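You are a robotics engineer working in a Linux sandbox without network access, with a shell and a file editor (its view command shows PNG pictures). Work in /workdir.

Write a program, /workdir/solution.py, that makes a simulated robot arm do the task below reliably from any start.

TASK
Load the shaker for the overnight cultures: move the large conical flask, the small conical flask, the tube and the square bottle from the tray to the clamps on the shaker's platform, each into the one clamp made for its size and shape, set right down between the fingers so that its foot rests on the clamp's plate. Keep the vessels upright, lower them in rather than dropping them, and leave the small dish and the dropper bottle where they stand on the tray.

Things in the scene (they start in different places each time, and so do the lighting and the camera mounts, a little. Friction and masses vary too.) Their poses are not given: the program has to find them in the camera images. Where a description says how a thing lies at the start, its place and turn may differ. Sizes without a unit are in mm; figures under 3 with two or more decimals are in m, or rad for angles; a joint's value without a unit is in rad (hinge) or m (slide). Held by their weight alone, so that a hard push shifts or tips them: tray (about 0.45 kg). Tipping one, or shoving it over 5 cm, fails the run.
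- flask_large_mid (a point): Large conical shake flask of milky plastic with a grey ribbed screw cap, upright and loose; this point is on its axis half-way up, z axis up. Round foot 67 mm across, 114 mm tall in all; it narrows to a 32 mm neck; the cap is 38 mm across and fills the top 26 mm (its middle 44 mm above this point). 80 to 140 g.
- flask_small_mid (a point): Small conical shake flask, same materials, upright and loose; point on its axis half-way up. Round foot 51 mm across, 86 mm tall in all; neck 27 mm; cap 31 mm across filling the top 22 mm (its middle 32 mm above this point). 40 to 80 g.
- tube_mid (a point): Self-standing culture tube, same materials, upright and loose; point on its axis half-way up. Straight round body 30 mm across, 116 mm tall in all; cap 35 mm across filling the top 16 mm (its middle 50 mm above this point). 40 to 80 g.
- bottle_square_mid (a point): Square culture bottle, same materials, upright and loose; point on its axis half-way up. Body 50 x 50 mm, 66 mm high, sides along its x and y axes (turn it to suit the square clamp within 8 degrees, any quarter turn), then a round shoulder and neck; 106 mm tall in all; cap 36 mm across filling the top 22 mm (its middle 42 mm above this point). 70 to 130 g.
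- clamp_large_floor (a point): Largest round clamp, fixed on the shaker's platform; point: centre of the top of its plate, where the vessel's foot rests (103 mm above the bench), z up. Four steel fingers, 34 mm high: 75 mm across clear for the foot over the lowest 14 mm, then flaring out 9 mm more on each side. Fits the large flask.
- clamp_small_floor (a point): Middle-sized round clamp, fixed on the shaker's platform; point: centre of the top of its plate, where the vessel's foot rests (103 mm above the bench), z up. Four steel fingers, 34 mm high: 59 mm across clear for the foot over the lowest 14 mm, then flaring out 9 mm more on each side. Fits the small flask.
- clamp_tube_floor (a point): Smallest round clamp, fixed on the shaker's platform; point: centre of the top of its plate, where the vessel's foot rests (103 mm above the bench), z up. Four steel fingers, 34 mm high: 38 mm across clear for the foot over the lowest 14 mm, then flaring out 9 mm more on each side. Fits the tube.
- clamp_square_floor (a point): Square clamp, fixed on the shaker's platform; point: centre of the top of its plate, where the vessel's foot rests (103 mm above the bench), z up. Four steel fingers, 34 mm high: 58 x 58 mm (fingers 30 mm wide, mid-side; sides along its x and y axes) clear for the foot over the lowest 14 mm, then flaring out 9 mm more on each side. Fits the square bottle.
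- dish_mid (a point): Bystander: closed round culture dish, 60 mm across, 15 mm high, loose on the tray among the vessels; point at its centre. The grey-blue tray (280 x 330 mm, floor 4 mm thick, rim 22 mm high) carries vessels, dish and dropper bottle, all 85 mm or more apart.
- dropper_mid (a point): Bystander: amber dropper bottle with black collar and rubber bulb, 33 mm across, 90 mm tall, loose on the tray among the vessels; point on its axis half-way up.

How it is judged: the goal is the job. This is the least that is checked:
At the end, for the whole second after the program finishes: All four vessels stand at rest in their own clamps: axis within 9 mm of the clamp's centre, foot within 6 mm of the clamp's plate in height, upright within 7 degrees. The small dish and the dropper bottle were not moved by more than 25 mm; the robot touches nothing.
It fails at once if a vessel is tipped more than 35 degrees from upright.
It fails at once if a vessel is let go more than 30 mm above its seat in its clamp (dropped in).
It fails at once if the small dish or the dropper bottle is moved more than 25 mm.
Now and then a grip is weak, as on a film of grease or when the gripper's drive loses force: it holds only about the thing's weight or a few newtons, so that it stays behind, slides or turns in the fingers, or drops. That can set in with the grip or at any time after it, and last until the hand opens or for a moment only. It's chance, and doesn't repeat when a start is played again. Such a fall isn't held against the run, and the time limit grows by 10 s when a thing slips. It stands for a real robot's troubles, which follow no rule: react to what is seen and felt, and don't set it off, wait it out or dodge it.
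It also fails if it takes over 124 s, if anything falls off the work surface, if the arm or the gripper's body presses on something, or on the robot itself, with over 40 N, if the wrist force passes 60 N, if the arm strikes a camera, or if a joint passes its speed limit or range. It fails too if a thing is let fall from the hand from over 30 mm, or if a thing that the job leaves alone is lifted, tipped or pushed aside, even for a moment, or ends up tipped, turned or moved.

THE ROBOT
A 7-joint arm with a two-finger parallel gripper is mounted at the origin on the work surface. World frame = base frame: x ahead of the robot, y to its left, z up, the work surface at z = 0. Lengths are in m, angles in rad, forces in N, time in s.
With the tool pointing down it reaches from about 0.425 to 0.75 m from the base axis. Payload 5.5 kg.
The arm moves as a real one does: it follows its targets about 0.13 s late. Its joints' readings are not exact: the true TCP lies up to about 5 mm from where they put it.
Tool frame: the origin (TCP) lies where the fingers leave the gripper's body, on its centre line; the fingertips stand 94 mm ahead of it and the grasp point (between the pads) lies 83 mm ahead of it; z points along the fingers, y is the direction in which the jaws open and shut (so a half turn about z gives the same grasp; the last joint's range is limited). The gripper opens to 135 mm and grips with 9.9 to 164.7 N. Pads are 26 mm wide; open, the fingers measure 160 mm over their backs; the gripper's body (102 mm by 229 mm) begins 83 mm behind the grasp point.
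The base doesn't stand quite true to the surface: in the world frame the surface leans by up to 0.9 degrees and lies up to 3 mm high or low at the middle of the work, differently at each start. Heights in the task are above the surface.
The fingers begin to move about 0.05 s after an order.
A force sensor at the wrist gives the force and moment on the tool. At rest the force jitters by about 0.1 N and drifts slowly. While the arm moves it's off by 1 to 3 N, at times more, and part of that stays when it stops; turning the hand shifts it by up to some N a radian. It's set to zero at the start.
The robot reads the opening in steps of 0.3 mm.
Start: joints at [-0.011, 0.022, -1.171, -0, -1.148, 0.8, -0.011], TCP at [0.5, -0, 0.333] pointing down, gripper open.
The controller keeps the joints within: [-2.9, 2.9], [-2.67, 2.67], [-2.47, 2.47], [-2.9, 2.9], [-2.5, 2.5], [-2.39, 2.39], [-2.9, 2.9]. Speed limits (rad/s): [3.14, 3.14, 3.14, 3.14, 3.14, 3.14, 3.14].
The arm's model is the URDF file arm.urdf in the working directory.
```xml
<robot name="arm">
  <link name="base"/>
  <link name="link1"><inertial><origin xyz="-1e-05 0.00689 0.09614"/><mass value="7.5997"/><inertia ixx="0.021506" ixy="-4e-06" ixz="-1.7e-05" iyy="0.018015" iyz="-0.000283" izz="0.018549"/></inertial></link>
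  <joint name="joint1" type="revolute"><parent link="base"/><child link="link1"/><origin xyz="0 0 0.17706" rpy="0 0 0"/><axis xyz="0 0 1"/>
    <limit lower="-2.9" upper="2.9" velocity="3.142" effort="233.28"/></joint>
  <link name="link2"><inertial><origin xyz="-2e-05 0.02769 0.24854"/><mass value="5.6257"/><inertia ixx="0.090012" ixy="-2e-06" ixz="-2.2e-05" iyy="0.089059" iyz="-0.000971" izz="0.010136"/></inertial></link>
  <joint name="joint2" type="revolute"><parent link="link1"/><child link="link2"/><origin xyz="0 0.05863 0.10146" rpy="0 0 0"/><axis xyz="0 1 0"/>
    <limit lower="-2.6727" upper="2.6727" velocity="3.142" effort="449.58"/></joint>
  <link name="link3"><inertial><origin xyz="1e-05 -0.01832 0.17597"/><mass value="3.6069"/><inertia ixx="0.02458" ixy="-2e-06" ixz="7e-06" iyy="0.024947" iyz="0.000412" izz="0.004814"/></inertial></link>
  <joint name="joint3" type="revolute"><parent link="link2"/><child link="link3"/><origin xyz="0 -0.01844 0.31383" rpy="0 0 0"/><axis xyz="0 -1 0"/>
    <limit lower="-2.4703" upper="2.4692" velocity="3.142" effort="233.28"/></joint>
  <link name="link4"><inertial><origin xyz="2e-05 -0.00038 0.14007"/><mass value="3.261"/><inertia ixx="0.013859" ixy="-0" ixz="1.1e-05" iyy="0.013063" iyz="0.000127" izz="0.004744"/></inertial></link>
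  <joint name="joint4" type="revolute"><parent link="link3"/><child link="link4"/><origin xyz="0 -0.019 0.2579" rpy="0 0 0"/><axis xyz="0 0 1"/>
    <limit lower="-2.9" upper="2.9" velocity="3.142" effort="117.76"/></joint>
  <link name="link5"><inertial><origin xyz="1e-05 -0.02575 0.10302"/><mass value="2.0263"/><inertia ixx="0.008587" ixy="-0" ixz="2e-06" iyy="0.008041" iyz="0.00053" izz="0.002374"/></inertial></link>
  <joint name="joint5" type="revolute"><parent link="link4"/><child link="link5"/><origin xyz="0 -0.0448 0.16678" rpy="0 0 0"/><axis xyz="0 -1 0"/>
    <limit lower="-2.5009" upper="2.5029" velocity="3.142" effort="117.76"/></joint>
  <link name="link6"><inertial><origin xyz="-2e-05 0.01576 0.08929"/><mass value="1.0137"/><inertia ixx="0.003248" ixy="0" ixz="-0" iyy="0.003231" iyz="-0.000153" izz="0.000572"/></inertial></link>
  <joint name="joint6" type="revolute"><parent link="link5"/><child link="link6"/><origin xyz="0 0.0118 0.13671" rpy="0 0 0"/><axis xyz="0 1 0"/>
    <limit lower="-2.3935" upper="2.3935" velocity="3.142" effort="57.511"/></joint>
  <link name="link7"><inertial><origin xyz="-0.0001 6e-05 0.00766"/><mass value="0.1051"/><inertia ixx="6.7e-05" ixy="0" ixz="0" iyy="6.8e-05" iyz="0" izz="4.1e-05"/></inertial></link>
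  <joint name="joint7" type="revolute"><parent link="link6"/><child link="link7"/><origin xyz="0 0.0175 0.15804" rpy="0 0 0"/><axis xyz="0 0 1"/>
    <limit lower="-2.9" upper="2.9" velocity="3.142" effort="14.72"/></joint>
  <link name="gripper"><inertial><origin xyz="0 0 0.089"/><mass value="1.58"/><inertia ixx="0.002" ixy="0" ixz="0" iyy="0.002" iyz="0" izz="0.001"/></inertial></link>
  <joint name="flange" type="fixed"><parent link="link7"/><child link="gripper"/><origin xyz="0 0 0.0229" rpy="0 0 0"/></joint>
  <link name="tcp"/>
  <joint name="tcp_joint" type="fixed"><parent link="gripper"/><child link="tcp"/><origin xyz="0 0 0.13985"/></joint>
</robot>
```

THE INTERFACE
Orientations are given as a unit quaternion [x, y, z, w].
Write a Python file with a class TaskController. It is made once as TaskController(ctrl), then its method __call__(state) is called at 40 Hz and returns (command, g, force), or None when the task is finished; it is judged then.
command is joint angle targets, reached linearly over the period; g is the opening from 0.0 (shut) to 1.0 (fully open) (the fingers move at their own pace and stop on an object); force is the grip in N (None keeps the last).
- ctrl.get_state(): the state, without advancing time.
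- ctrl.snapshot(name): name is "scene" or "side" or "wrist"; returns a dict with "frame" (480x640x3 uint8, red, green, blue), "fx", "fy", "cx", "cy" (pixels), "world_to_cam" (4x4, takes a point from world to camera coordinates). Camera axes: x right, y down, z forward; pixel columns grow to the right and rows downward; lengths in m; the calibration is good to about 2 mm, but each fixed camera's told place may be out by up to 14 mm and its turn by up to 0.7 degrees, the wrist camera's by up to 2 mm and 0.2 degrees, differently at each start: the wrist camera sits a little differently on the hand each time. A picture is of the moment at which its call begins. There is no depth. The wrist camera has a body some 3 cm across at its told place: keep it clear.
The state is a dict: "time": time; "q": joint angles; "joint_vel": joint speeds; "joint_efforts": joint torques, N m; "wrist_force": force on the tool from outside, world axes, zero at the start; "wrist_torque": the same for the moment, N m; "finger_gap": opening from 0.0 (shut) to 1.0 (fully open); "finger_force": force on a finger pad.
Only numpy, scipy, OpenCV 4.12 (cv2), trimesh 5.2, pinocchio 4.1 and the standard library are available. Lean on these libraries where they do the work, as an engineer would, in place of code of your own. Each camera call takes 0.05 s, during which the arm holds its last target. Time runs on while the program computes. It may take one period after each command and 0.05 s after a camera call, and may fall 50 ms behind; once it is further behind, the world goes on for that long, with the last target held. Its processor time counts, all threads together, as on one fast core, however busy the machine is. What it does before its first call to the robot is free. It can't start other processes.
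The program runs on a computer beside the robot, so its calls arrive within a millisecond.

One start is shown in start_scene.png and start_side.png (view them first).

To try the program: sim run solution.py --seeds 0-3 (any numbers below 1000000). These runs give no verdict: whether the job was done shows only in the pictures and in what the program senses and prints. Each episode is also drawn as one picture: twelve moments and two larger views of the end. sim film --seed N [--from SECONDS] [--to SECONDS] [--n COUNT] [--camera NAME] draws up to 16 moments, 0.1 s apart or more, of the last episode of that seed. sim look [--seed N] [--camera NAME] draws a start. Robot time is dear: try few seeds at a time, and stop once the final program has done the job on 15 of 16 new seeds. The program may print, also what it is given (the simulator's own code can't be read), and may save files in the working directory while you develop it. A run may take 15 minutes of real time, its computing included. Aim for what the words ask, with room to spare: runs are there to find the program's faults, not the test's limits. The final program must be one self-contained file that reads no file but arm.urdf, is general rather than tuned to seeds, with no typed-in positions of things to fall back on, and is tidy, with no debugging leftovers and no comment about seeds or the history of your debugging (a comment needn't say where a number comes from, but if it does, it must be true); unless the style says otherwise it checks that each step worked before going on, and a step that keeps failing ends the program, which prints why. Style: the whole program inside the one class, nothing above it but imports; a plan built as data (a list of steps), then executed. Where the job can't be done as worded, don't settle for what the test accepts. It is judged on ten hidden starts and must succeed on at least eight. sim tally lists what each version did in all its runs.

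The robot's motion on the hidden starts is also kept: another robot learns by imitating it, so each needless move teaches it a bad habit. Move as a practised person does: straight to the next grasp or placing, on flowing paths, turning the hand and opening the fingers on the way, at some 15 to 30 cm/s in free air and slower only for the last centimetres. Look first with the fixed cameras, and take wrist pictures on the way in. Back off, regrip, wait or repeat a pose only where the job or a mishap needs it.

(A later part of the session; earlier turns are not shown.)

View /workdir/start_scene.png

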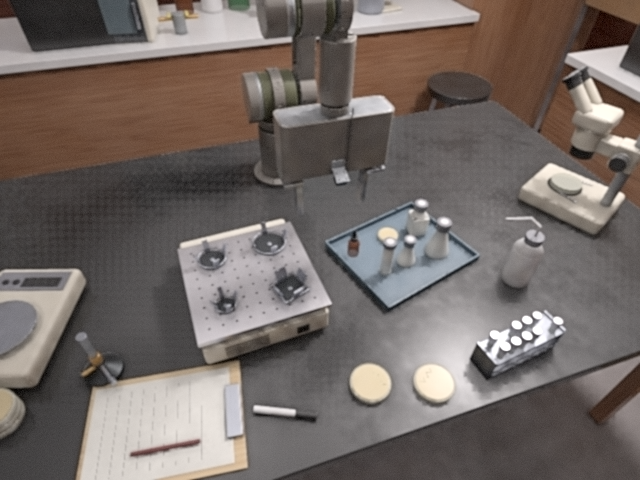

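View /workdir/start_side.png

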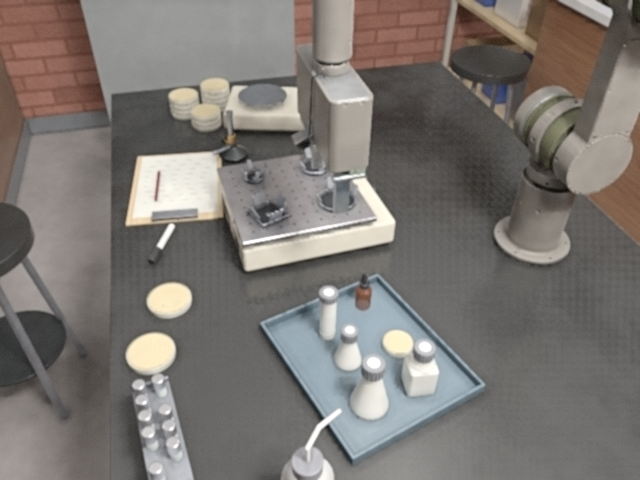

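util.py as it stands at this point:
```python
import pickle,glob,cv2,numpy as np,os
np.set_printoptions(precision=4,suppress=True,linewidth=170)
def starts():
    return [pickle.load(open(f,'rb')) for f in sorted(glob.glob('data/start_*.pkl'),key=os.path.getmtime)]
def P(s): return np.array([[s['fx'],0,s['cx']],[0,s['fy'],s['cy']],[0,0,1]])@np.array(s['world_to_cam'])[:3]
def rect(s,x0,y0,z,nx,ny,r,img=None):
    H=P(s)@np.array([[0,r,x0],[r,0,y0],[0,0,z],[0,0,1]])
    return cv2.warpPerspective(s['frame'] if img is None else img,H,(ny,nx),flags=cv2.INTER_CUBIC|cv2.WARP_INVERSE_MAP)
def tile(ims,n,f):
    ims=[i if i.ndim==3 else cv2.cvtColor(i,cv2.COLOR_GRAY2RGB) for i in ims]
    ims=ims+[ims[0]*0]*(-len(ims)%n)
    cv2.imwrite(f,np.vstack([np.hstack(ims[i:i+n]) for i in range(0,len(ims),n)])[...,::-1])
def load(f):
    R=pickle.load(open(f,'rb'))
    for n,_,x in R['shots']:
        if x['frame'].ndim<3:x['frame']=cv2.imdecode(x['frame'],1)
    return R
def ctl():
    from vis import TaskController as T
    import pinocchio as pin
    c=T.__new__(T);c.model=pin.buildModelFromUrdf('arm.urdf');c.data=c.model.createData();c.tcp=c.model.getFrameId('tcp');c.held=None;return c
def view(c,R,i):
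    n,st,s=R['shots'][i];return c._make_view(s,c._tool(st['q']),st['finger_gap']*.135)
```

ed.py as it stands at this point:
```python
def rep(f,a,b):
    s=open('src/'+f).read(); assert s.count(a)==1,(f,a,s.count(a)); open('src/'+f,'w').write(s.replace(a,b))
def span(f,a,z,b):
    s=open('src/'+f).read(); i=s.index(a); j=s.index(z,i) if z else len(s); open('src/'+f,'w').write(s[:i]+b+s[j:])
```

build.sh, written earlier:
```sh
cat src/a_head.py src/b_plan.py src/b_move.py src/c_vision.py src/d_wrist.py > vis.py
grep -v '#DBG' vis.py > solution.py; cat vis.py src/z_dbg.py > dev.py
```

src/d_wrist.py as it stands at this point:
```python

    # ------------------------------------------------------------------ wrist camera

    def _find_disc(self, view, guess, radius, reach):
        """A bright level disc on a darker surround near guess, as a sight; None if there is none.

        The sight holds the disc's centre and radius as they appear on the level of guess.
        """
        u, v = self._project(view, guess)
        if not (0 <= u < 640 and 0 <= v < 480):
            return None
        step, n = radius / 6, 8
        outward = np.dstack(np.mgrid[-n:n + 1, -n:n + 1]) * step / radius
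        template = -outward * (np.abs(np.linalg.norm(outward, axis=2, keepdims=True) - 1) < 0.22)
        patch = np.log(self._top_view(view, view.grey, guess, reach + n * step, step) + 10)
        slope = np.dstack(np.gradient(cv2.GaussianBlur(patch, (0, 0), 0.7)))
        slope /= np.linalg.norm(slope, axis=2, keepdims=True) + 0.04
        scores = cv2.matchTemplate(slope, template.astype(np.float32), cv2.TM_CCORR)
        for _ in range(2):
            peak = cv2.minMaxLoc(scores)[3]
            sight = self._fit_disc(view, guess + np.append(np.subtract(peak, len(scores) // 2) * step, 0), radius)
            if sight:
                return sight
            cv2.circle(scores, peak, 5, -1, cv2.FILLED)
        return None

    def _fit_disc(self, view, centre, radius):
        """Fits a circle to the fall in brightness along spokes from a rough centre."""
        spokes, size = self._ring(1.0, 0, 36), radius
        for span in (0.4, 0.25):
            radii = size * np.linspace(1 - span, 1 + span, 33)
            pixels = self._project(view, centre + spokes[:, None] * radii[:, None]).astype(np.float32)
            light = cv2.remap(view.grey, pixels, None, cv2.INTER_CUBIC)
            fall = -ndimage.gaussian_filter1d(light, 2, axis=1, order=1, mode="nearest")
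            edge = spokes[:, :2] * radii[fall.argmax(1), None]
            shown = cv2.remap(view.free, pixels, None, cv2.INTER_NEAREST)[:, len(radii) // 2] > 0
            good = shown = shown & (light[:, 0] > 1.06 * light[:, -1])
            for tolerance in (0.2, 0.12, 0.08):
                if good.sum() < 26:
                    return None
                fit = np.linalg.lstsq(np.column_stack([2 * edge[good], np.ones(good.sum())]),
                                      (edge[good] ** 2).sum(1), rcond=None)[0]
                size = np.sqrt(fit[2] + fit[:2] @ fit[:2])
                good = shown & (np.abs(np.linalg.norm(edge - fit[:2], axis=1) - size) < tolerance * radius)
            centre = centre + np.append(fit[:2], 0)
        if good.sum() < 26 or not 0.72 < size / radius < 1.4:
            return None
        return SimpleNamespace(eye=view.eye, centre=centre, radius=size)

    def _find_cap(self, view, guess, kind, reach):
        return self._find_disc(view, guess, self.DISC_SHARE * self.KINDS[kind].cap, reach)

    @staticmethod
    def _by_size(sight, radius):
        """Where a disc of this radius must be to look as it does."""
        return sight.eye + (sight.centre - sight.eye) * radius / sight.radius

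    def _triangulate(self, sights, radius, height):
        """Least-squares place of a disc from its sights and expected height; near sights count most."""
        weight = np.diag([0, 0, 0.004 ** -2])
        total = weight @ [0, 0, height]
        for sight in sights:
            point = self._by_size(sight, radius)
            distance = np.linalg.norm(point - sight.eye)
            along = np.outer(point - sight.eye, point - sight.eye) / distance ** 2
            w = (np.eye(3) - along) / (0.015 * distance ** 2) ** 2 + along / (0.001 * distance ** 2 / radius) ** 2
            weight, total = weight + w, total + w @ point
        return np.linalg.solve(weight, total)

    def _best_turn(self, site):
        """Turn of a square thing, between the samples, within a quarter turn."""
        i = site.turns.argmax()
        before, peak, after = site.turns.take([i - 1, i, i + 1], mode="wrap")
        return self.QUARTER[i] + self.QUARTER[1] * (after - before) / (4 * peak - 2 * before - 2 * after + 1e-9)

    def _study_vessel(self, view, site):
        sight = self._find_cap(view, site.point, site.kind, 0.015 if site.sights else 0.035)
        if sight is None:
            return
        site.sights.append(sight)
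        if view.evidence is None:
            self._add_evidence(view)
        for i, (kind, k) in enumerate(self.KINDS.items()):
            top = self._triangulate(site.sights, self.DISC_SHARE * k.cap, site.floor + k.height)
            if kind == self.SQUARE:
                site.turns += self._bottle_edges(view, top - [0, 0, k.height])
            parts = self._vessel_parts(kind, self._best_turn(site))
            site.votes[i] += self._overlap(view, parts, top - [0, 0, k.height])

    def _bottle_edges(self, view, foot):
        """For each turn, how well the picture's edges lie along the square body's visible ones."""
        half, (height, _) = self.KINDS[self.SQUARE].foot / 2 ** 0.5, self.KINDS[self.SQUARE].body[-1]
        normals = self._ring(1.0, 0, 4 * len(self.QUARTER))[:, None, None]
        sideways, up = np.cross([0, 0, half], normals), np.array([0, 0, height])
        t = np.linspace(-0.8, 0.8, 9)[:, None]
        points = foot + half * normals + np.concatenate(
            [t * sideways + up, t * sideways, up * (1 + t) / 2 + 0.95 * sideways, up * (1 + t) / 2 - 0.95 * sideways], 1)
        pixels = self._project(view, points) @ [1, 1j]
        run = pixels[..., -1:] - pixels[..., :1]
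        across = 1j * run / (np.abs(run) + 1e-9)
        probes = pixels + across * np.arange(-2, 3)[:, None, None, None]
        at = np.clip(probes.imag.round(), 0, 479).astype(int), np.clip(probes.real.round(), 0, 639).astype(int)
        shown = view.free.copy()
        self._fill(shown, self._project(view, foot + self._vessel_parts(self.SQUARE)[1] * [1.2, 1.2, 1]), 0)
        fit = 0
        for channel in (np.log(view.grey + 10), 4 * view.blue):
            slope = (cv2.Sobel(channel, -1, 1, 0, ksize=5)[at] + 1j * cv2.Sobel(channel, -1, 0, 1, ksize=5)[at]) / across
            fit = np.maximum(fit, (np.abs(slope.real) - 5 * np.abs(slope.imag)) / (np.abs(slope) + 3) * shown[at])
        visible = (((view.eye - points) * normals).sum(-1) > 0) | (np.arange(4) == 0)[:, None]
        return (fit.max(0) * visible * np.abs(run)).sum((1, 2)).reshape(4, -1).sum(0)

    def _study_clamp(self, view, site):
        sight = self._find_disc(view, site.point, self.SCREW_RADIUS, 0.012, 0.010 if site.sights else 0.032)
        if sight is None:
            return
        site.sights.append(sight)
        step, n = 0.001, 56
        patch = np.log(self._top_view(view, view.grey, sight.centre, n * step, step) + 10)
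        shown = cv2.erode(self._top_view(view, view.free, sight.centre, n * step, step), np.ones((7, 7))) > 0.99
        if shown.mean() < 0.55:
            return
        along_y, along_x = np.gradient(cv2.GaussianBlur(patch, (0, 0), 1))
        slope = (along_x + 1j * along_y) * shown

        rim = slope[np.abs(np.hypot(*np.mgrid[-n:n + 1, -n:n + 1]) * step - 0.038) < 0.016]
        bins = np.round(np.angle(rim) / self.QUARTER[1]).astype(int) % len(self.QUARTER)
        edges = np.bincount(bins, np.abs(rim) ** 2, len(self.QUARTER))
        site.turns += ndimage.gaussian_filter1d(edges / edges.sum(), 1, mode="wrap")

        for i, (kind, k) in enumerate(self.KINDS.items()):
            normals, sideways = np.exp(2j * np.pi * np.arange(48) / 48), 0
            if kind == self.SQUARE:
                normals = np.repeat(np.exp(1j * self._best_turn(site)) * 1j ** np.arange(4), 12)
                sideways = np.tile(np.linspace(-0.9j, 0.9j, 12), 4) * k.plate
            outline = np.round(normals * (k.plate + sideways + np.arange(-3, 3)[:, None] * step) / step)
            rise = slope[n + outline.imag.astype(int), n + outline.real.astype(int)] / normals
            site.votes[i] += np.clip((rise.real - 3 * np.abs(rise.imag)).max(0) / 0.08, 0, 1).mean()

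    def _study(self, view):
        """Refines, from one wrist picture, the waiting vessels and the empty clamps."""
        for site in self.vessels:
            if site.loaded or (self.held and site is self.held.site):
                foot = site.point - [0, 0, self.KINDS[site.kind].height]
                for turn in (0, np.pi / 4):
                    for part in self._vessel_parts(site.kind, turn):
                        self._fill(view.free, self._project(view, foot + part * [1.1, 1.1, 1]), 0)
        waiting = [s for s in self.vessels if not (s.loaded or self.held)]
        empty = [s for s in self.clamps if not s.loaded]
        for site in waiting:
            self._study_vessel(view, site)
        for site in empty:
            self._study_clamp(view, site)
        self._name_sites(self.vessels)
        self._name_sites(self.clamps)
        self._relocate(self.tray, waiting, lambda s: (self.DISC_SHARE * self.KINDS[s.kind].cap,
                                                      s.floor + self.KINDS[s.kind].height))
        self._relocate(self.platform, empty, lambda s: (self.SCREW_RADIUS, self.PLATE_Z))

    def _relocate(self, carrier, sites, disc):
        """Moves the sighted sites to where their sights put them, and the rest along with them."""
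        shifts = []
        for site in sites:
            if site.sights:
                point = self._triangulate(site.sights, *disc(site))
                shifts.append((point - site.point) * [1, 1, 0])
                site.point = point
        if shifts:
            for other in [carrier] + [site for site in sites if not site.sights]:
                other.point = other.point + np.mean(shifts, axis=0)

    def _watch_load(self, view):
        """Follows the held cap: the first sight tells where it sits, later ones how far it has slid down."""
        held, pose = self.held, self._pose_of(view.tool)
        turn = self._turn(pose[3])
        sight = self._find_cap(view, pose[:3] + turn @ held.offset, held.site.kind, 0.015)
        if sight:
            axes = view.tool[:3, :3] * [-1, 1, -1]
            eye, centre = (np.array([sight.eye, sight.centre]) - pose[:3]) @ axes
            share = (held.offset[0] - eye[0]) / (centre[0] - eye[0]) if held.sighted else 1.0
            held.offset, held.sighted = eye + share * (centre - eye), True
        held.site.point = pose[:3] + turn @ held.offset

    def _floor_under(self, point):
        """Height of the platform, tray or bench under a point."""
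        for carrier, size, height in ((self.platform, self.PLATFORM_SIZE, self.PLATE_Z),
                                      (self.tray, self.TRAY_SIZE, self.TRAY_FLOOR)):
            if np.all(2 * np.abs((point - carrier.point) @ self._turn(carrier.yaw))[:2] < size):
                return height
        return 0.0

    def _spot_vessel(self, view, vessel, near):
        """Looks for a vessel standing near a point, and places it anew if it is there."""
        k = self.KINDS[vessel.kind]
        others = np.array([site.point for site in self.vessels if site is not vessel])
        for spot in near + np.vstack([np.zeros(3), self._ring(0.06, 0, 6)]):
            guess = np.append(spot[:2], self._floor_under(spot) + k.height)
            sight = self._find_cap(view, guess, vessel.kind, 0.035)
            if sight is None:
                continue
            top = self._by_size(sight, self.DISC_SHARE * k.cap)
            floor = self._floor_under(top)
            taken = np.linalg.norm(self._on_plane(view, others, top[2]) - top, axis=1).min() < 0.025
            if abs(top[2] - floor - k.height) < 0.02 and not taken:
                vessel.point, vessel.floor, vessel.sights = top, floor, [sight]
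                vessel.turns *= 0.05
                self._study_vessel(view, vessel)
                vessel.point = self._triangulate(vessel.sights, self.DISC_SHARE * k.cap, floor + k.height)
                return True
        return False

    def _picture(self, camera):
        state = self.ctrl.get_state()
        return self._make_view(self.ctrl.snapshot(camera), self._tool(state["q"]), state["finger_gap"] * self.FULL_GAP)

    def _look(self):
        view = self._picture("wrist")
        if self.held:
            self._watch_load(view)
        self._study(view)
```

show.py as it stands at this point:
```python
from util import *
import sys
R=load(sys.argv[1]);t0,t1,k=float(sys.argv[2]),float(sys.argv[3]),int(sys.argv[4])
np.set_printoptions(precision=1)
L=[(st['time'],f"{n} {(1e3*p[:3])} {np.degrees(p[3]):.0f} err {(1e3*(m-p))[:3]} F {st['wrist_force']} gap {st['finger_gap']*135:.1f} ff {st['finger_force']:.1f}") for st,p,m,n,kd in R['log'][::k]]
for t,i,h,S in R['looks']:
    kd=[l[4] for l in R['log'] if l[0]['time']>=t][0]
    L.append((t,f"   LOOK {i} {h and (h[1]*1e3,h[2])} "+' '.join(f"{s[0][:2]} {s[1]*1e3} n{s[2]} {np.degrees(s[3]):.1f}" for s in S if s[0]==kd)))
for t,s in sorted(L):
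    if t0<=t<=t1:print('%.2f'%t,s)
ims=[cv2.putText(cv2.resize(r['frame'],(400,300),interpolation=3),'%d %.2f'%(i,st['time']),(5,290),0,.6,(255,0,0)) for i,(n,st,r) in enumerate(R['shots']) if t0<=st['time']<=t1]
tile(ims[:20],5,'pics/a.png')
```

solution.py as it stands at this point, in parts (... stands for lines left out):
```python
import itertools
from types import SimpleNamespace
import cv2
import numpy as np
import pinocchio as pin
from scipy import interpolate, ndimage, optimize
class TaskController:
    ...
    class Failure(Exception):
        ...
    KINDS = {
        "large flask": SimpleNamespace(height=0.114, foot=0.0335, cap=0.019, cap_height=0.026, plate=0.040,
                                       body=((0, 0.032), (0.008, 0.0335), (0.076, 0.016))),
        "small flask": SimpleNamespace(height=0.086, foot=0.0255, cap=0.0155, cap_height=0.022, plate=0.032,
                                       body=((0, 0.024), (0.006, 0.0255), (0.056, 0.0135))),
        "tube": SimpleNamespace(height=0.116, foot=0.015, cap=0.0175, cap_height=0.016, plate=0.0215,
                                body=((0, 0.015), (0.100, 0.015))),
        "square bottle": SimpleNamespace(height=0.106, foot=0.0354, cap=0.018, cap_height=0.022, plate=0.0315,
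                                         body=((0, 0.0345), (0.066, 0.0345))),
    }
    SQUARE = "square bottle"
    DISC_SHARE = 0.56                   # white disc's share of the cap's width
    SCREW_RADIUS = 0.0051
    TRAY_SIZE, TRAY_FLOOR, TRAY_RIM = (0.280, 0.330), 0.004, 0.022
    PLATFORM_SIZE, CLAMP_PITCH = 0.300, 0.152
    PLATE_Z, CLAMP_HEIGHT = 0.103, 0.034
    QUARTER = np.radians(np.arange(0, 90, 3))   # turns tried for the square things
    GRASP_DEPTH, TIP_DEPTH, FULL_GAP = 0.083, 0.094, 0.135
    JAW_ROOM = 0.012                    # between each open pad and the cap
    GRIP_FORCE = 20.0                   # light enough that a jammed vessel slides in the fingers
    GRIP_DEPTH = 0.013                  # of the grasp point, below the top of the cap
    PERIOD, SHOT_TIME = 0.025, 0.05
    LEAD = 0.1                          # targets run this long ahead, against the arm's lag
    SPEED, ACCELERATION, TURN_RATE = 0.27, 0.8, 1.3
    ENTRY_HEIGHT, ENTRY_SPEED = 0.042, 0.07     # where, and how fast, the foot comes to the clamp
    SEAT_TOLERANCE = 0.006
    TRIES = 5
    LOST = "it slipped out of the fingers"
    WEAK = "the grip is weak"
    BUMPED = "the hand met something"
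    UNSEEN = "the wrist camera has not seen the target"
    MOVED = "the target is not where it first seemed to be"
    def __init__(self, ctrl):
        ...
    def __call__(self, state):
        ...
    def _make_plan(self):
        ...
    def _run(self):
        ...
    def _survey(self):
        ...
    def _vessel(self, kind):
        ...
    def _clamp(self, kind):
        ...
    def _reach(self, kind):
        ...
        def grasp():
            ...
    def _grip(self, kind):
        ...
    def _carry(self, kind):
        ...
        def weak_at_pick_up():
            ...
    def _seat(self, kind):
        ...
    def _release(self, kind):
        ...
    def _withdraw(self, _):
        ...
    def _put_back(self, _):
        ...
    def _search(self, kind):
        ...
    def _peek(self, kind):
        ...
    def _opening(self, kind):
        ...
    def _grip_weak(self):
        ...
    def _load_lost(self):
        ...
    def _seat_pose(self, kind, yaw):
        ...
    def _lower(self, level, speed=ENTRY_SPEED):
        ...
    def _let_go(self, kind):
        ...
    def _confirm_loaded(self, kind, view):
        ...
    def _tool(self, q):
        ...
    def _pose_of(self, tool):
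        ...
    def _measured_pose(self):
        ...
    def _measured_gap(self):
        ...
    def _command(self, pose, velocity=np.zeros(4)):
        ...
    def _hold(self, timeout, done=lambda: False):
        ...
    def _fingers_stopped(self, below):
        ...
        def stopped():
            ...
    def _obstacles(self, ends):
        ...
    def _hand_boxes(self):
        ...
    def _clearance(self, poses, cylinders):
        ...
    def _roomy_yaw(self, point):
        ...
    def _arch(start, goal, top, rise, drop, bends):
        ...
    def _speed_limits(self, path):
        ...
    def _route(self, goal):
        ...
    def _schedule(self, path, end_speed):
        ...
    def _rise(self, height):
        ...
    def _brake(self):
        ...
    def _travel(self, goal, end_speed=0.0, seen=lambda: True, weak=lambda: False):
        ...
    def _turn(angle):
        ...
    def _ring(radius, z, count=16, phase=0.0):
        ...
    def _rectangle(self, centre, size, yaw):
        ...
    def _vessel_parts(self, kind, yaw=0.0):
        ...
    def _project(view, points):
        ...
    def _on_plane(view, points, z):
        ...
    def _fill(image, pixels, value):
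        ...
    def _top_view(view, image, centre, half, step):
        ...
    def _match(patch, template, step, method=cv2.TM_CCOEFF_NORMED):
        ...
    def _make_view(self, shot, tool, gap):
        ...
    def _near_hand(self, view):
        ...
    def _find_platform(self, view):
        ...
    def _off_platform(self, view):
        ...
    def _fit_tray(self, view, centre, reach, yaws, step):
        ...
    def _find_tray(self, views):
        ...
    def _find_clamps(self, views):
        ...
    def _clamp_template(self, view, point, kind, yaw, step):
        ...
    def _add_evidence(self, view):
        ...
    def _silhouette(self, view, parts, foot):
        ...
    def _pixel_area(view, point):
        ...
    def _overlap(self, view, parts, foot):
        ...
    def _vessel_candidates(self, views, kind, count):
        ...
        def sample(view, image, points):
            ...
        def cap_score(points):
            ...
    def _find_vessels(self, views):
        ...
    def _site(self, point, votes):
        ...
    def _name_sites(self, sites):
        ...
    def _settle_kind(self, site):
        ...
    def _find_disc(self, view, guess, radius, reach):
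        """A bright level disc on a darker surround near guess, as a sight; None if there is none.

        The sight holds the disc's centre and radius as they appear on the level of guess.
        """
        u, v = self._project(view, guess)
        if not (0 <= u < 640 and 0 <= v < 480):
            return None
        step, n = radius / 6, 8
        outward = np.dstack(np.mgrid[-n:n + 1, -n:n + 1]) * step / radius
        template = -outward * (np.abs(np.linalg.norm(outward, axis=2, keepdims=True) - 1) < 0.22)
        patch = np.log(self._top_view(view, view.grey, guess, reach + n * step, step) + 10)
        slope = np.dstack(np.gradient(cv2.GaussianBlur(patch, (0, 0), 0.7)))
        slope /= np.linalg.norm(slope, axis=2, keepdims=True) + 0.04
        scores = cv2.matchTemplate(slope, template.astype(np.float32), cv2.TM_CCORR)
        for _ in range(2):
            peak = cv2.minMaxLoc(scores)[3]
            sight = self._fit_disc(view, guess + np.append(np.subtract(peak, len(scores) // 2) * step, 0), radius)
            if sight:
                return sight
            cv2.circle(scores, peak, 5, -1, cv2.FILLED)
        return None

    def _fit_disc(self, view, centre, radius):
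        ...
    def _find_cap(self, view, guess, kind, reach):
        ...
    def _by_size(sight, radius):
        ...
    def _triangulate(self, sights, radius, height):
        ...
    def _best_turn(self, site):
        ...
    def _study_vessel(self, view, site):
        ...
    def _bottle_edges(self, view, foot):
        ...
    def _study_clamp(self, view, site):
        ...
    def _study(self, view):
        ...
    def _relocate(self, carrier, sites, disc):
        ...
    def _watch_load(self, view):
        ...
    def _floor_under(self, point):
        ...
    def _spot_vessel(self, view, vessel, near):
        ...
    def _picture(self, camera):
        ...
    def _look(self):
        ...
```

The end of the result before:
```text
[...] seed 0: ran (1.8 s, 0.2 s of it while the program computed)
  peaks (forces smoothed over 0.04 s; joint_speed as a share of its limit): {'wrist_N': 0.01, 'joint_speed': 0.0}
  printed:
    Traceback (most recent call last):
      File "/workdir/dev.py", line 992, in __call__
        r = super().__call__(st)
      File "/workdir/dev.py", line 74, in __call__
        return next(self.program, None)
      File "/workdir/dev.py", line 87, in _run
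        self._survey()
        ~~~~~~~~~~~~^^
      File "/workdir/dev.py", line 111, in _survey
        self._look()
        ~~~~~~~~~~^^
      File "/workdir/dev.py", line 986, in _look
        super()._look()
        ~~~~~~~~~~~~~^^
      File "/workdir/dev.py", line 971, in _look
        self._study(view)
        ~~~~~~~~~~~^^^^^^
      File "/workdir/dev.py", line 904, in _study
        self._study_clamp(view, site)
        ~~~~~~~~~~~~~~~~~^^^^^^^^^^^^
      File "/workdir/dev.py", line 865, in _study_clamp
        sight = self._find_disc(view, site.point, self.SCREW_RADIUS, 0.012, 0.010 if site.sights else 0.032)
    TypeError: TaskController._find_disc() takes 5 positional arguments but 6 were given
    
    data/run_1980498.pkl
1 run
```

```bash
cd /workdir; sed -i 's/self.SCREW_RADIUS, 0.012, 0.010/self.SCREW_RADIUS, 0.010/' src/d_wrist.py; sh build.sh; sed -n '/def _fit_disc/,/def _find_cap/p' vis.py; sed -i 's/^                if good.sum() < 26:/                print(centre,shown.sum(),good.sum(),size,fall.argmax(1))\n&/' vis.py;  python3 -c "
from util import *
R=load('data/slip0.pkl');c=ctl();ims=[]
v=view(c,R,24);g=c._pose_of(v.tool)[:3]+[0,0,.013];print(g,c._find_cap(v,g,'large flask',.015))"; sh build.sh
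```

```text
    def _fit_disc(self, view, centre, radius):
        """Fits a circle to the fall in brightness along spokes from a rough centre."""
        spokes, size = self._ring(1.0, 0, 36), radius
        for span in (0.4, 0.25):
            radii = size * np.linspace(1 - span, 1 + span, 33)
            pixels = self._project(view, centre + spokes[:, None] * radii[:, None]).astype(np.float32)
            light = cv2.remap(view.grey, pixels, None, cv2.INTER_CUBIC)
            fall = -ndimage.gaussian_filter1d(light, 2, axis=1, order=1, mode="nearest")
            edge = spokes[:, :2] * radii[fall.argmax(1), None]
            shown = cv2.remap(view.free, pixels, None, cv2.INTER_NEAREST)[:, len(radii) // 2] > 0
            good = shown = shown & (light[:, 0] > 1.06 * light[:, -1])
            for tolerance in (0.2, 0.12, 0.08):
                if good.sum() < 26:
                    return None
                fit = np.linalg.lstsq(np.column_stack([2 * edge[good], np.ones(good.sum())]),
                                      (edge[good] ** 2).sum(1), rcond=None)[0]
                size = np.sqrt(fit[2] + fit[:2] @ fit[:2])
                good = shown & (np.abs(np.linalg.norm(edge - fit[:2], axis=1) - size) < tolerance * radius)
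            centre = centre + np.append(fit[:2], 0)
        if good.sum() < 26 or not 0.72 < size / radius < 1.4:
            return None
        return SimpleNamespace(eye=view.eye, centre=centre, radius=size)

    def _find_cap(self, view, guess, kind, reach):
[0.4503 0.236  0.1347] 34 34 0.01064 [21 11  5  7  8 11 30 25 19 15 10  4  2 31 26 23 22 19 18 16 17 16 16 18 19 21 23 27 27  2  6 12 17 23 28 30]
[0.4503 0.236  0.1347] 34 23 0.010997381869696073 [21 11  5  7  8 11 30 25 19 15 10  4  2 31 26 23 22 19 18 16 17 16 16 18 19 21 23 27 27  2  6 12 17 23 28 30]
[0.4786 0.252  0.1347] 10 10 0.01064 [15 13 14 17 18 23 27 22 18 16 16 16 18 22 26 22 30 21 22 16 12 11 12 15 21 25  7 25 17 18 15  2 20 28 22 18]
[0.4645 0.2396 0.1347] None
```

```bash
cd /workdir; sed -i 's/^        for _ in range(2):/        self.sc=scores.copy();self.pa=patch\n&/' vis.py;  python3 -c "
from util import *
R=load('data/slip0.pkl');c=ctl();ims=[]
for i in(23,24):
  v=view(c,R,i);g=c._pose_of(v.tool)[:3]+[0,0,.013];print(g,c._find_cap(v,g,'large flask',.015));print(c.sc.round().astype(int)[4:13])
  ims+=[cv2.resize(cv2.normalize(x,None,0,255,32).astype(np.uint8),(401,401),interpolation=0) for x in (c.pa,)]+[c._top_view(v,R['shots'][i][2]['frame'],g,.03,.00015)]
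tile(ims,4,'pics/a.png')"; sh build.sh
```

View /workdir/pics/a.png

```text
[0.4621 0.2384 0.1205] namespace(eye=array([0.3676, 0.2318, 0.2895]), centre=array([0.4635, 0.2382, 0.1205]), radius=np.float64(0.010738071976887704))
[[-10   3  18  32  43  48  46  37  24   9  -5 -16 -23 -24 -21 -15 -10]
 [  2  21  39  54  62  62  58  51  42  30  13  -6 -20 -23 -20 -14  -6]
 [ 14  35  55  66  68  63  57  57  60  55  36  10 -14 -24 -23 -17 -10]
 [ 21  43  59  66  65  56  51  58  71  76  55  22  -8 -24 -25 -21 -14]
 [ 23  43  59  64  61  50  47  57  76  82  59  25  -8 -24 -26 -21 -14]
 [ 18  36  51  58  55  46  43  52  67  66  44  13 -15 -27 -26 -20 -12]
 [  7  20  31  40  42  36  32  34  39  35  17  -6 -24 -30 -27 -20 -11]
 [ -3   3  11  17  21  18  13   9   7   1 -11 -24 -32 -31 -26 -17  -9]
 [ -6  -5  -5  -3  -1  -2  -6 -13 -19 -25 -29 -32 -29 -23 -16  -9  -3]]
[0.4645 0.2396 0.1347] None
[[ 46  51  50  38  20   3 -10 -16 -17 -16 -16 -15 -12  -6   2  15  31]
 [ 66  67  64  55  38  18  -2 -12 -15 -14 -12 -10  -6   0   8  18  32]
 [ 72  70  69  69  57  35   8 -11 -16 -14 -11  -8  -5   0   6  15  29]
 [ 69  65  66  72  68  44  12 -12 -21 -18 -13  -9  -5  -2   4  11  25]
 [ 62  58  60  67  62  38   6 -18 -26 -22 -16  -9  -5  -1   4  11  24]
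 [ 47  44  43  44  38  18  -7 -24 -29 -25 -18 -11  -4   1   7  14  26]
 [ 25  23  20  15   7  -7 -22 -31 -29 -23 -16  -9  -3   2   8  17  28]
 [  5   2  -3 -10 -18 -25 -30 -30 -24 -16 -10  -5   1   5  11  19  31]
 [ -3  -8 -13 -22 -28 -32 -32 -28 -19 -10  -2   4   8  11  16  26  37]]
```

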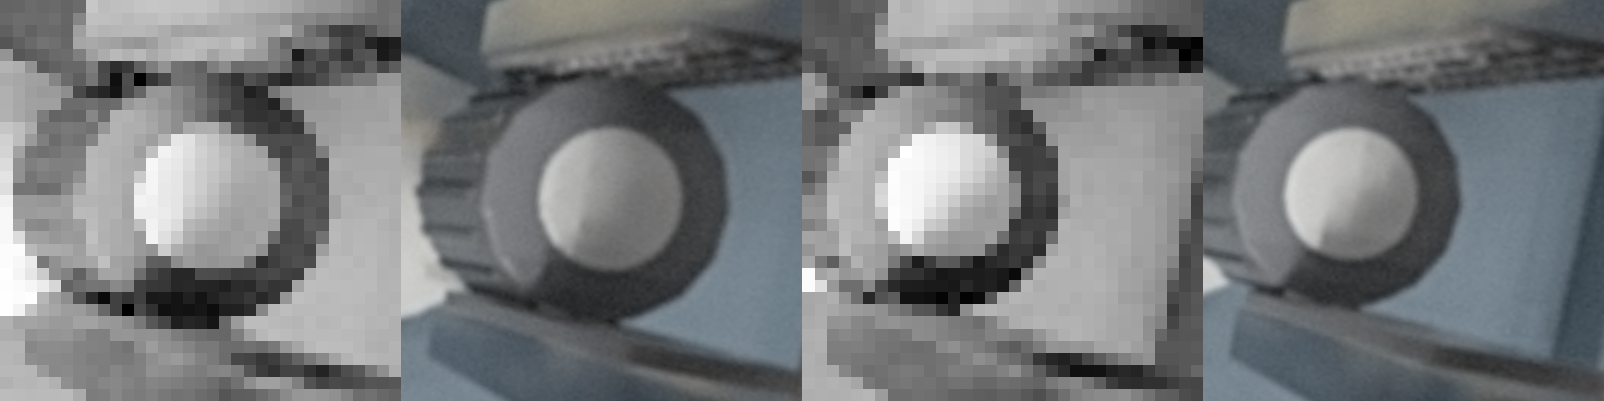

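```bash
cd /workdir; python3 - <<'E'
from ed import *
span('d_wrist.py',"        step, n = radius / 6","        for _ in range(2)",'''        def directions(field, faint):
            """A vector field's direction as its first and third harmonics, which match only if well aligned."""
            weight, angle = np.abs(field) / (np.abs(field) + faint), np.angle(field)
            return np.dstack([weight * f(m * angle) for m in (1, 3) for f in (np.cos, np.sin)]).astype(np.float32)

        step, n = radius / 6, 8
        y, x = np.mgrid[-n:n + 1, -n:n + 1] * step / radius
        inward = -(x + 1j * y) * (np.abs(np.hypot(x, y) - 1) < 0.22)
        slope = self._slope(self._top_view(view, view.grey, guess, reach + n * step, step))
        scores = cv2.matchTemplate(directions(slope, 0.04), directions(inward, 0.04), cv2.TM_CCORR)
''')
rep('d_wrist.py',"for _ in range(2)","for _ in range(3)")
rep('d_wrist.py',"peak, 5, -1","peak, 2, -1")
rep('d_wrist.py',"    def _find_disc",'''    @staticmethod
    def _slope(patch):
        """Gradient of the log brightness, as complex numbers x + iy."""
        along_y, along_x = np.gradient(cv2.GaussianBlur(np.log(patch + 10), (0, 0), 0.9))
        return along_x + 1j * along_y

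    def _find_disc''')
rep('d_wrist.py',"        patch = np.log(self._top_view(view, view.grey, sight.centre, n * step, step) + 10)\n","")
rep('d_wrist.py',"""        along_y, along_x = np.gradient(cv2.GaussianBlur(patch, (0, 0), 1))
        slope = (along_x + 1j * along_y) * shown""","        slope = self._slope(self._top_view(view, view.grey, sight.centre, n * step, step)) * shown")
E
sh build.sh; python3 -c "
from util import *
R=load('data/slip0.pkl');c=ctl();ims=[]
v=view(c,R,24);g=c._pose_of(v.tool)[:3]+[0,0,.013];print(g,c._find_cap(v,g,'large flask',.015))"; OMP_NUM_THREADS=1 python3 t_coarse.py > o.txt && { grep -c ' r ' o.txt; grep -c CHANGED o.txt; sim run dev.py --seeds 0; }
```

```text
[0.4645 0.2396 0.1347] namespace(eye=array([0.3696, 0.2328, 0.3034]), centre=array([0.4566, 0.2387, 0.1347]), radius=np.float64(0.009928460326465684))
104
0
seed 0: ran (28.41 s, 0.33 s of it while the program computed)
  peaks (forces smoothed over 0.04 s; joint_speed as a share of its limit): {'wrist_N': 7.52, 'joint_speed': 0.21}
  printed:
       lower -2.9 [ 1.4 -0.3  3.8]
       check small flask (array([-0.5, -0.2,  0. ]), array([ 0.9, -0.7, -2.8]))
       lower -2.0 [0.  0.7 4.5]
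       check large flask (array([-0.7,  0.7,  0. ]), array([ 0.2,  0.4, -1.7]))
       lower -0.6 [ 0.4 -1.1  4.8]
       check square bottle (array([-0.2, -0.2,  0. ]), array([ 0.1, -0.4, -0.6]))
       lower -1.4 [ 0.3 -0.7  6. ]
       check tube (array([-0.6, -0.7,  0. ]), array([ 0.9, -1. , -2.6]))
    All four vessels stand in their clamps.
    data/run_1980498.pkl
seed 0 drawn, picture: /workdir/pics/film_37_0.png
1 run
```

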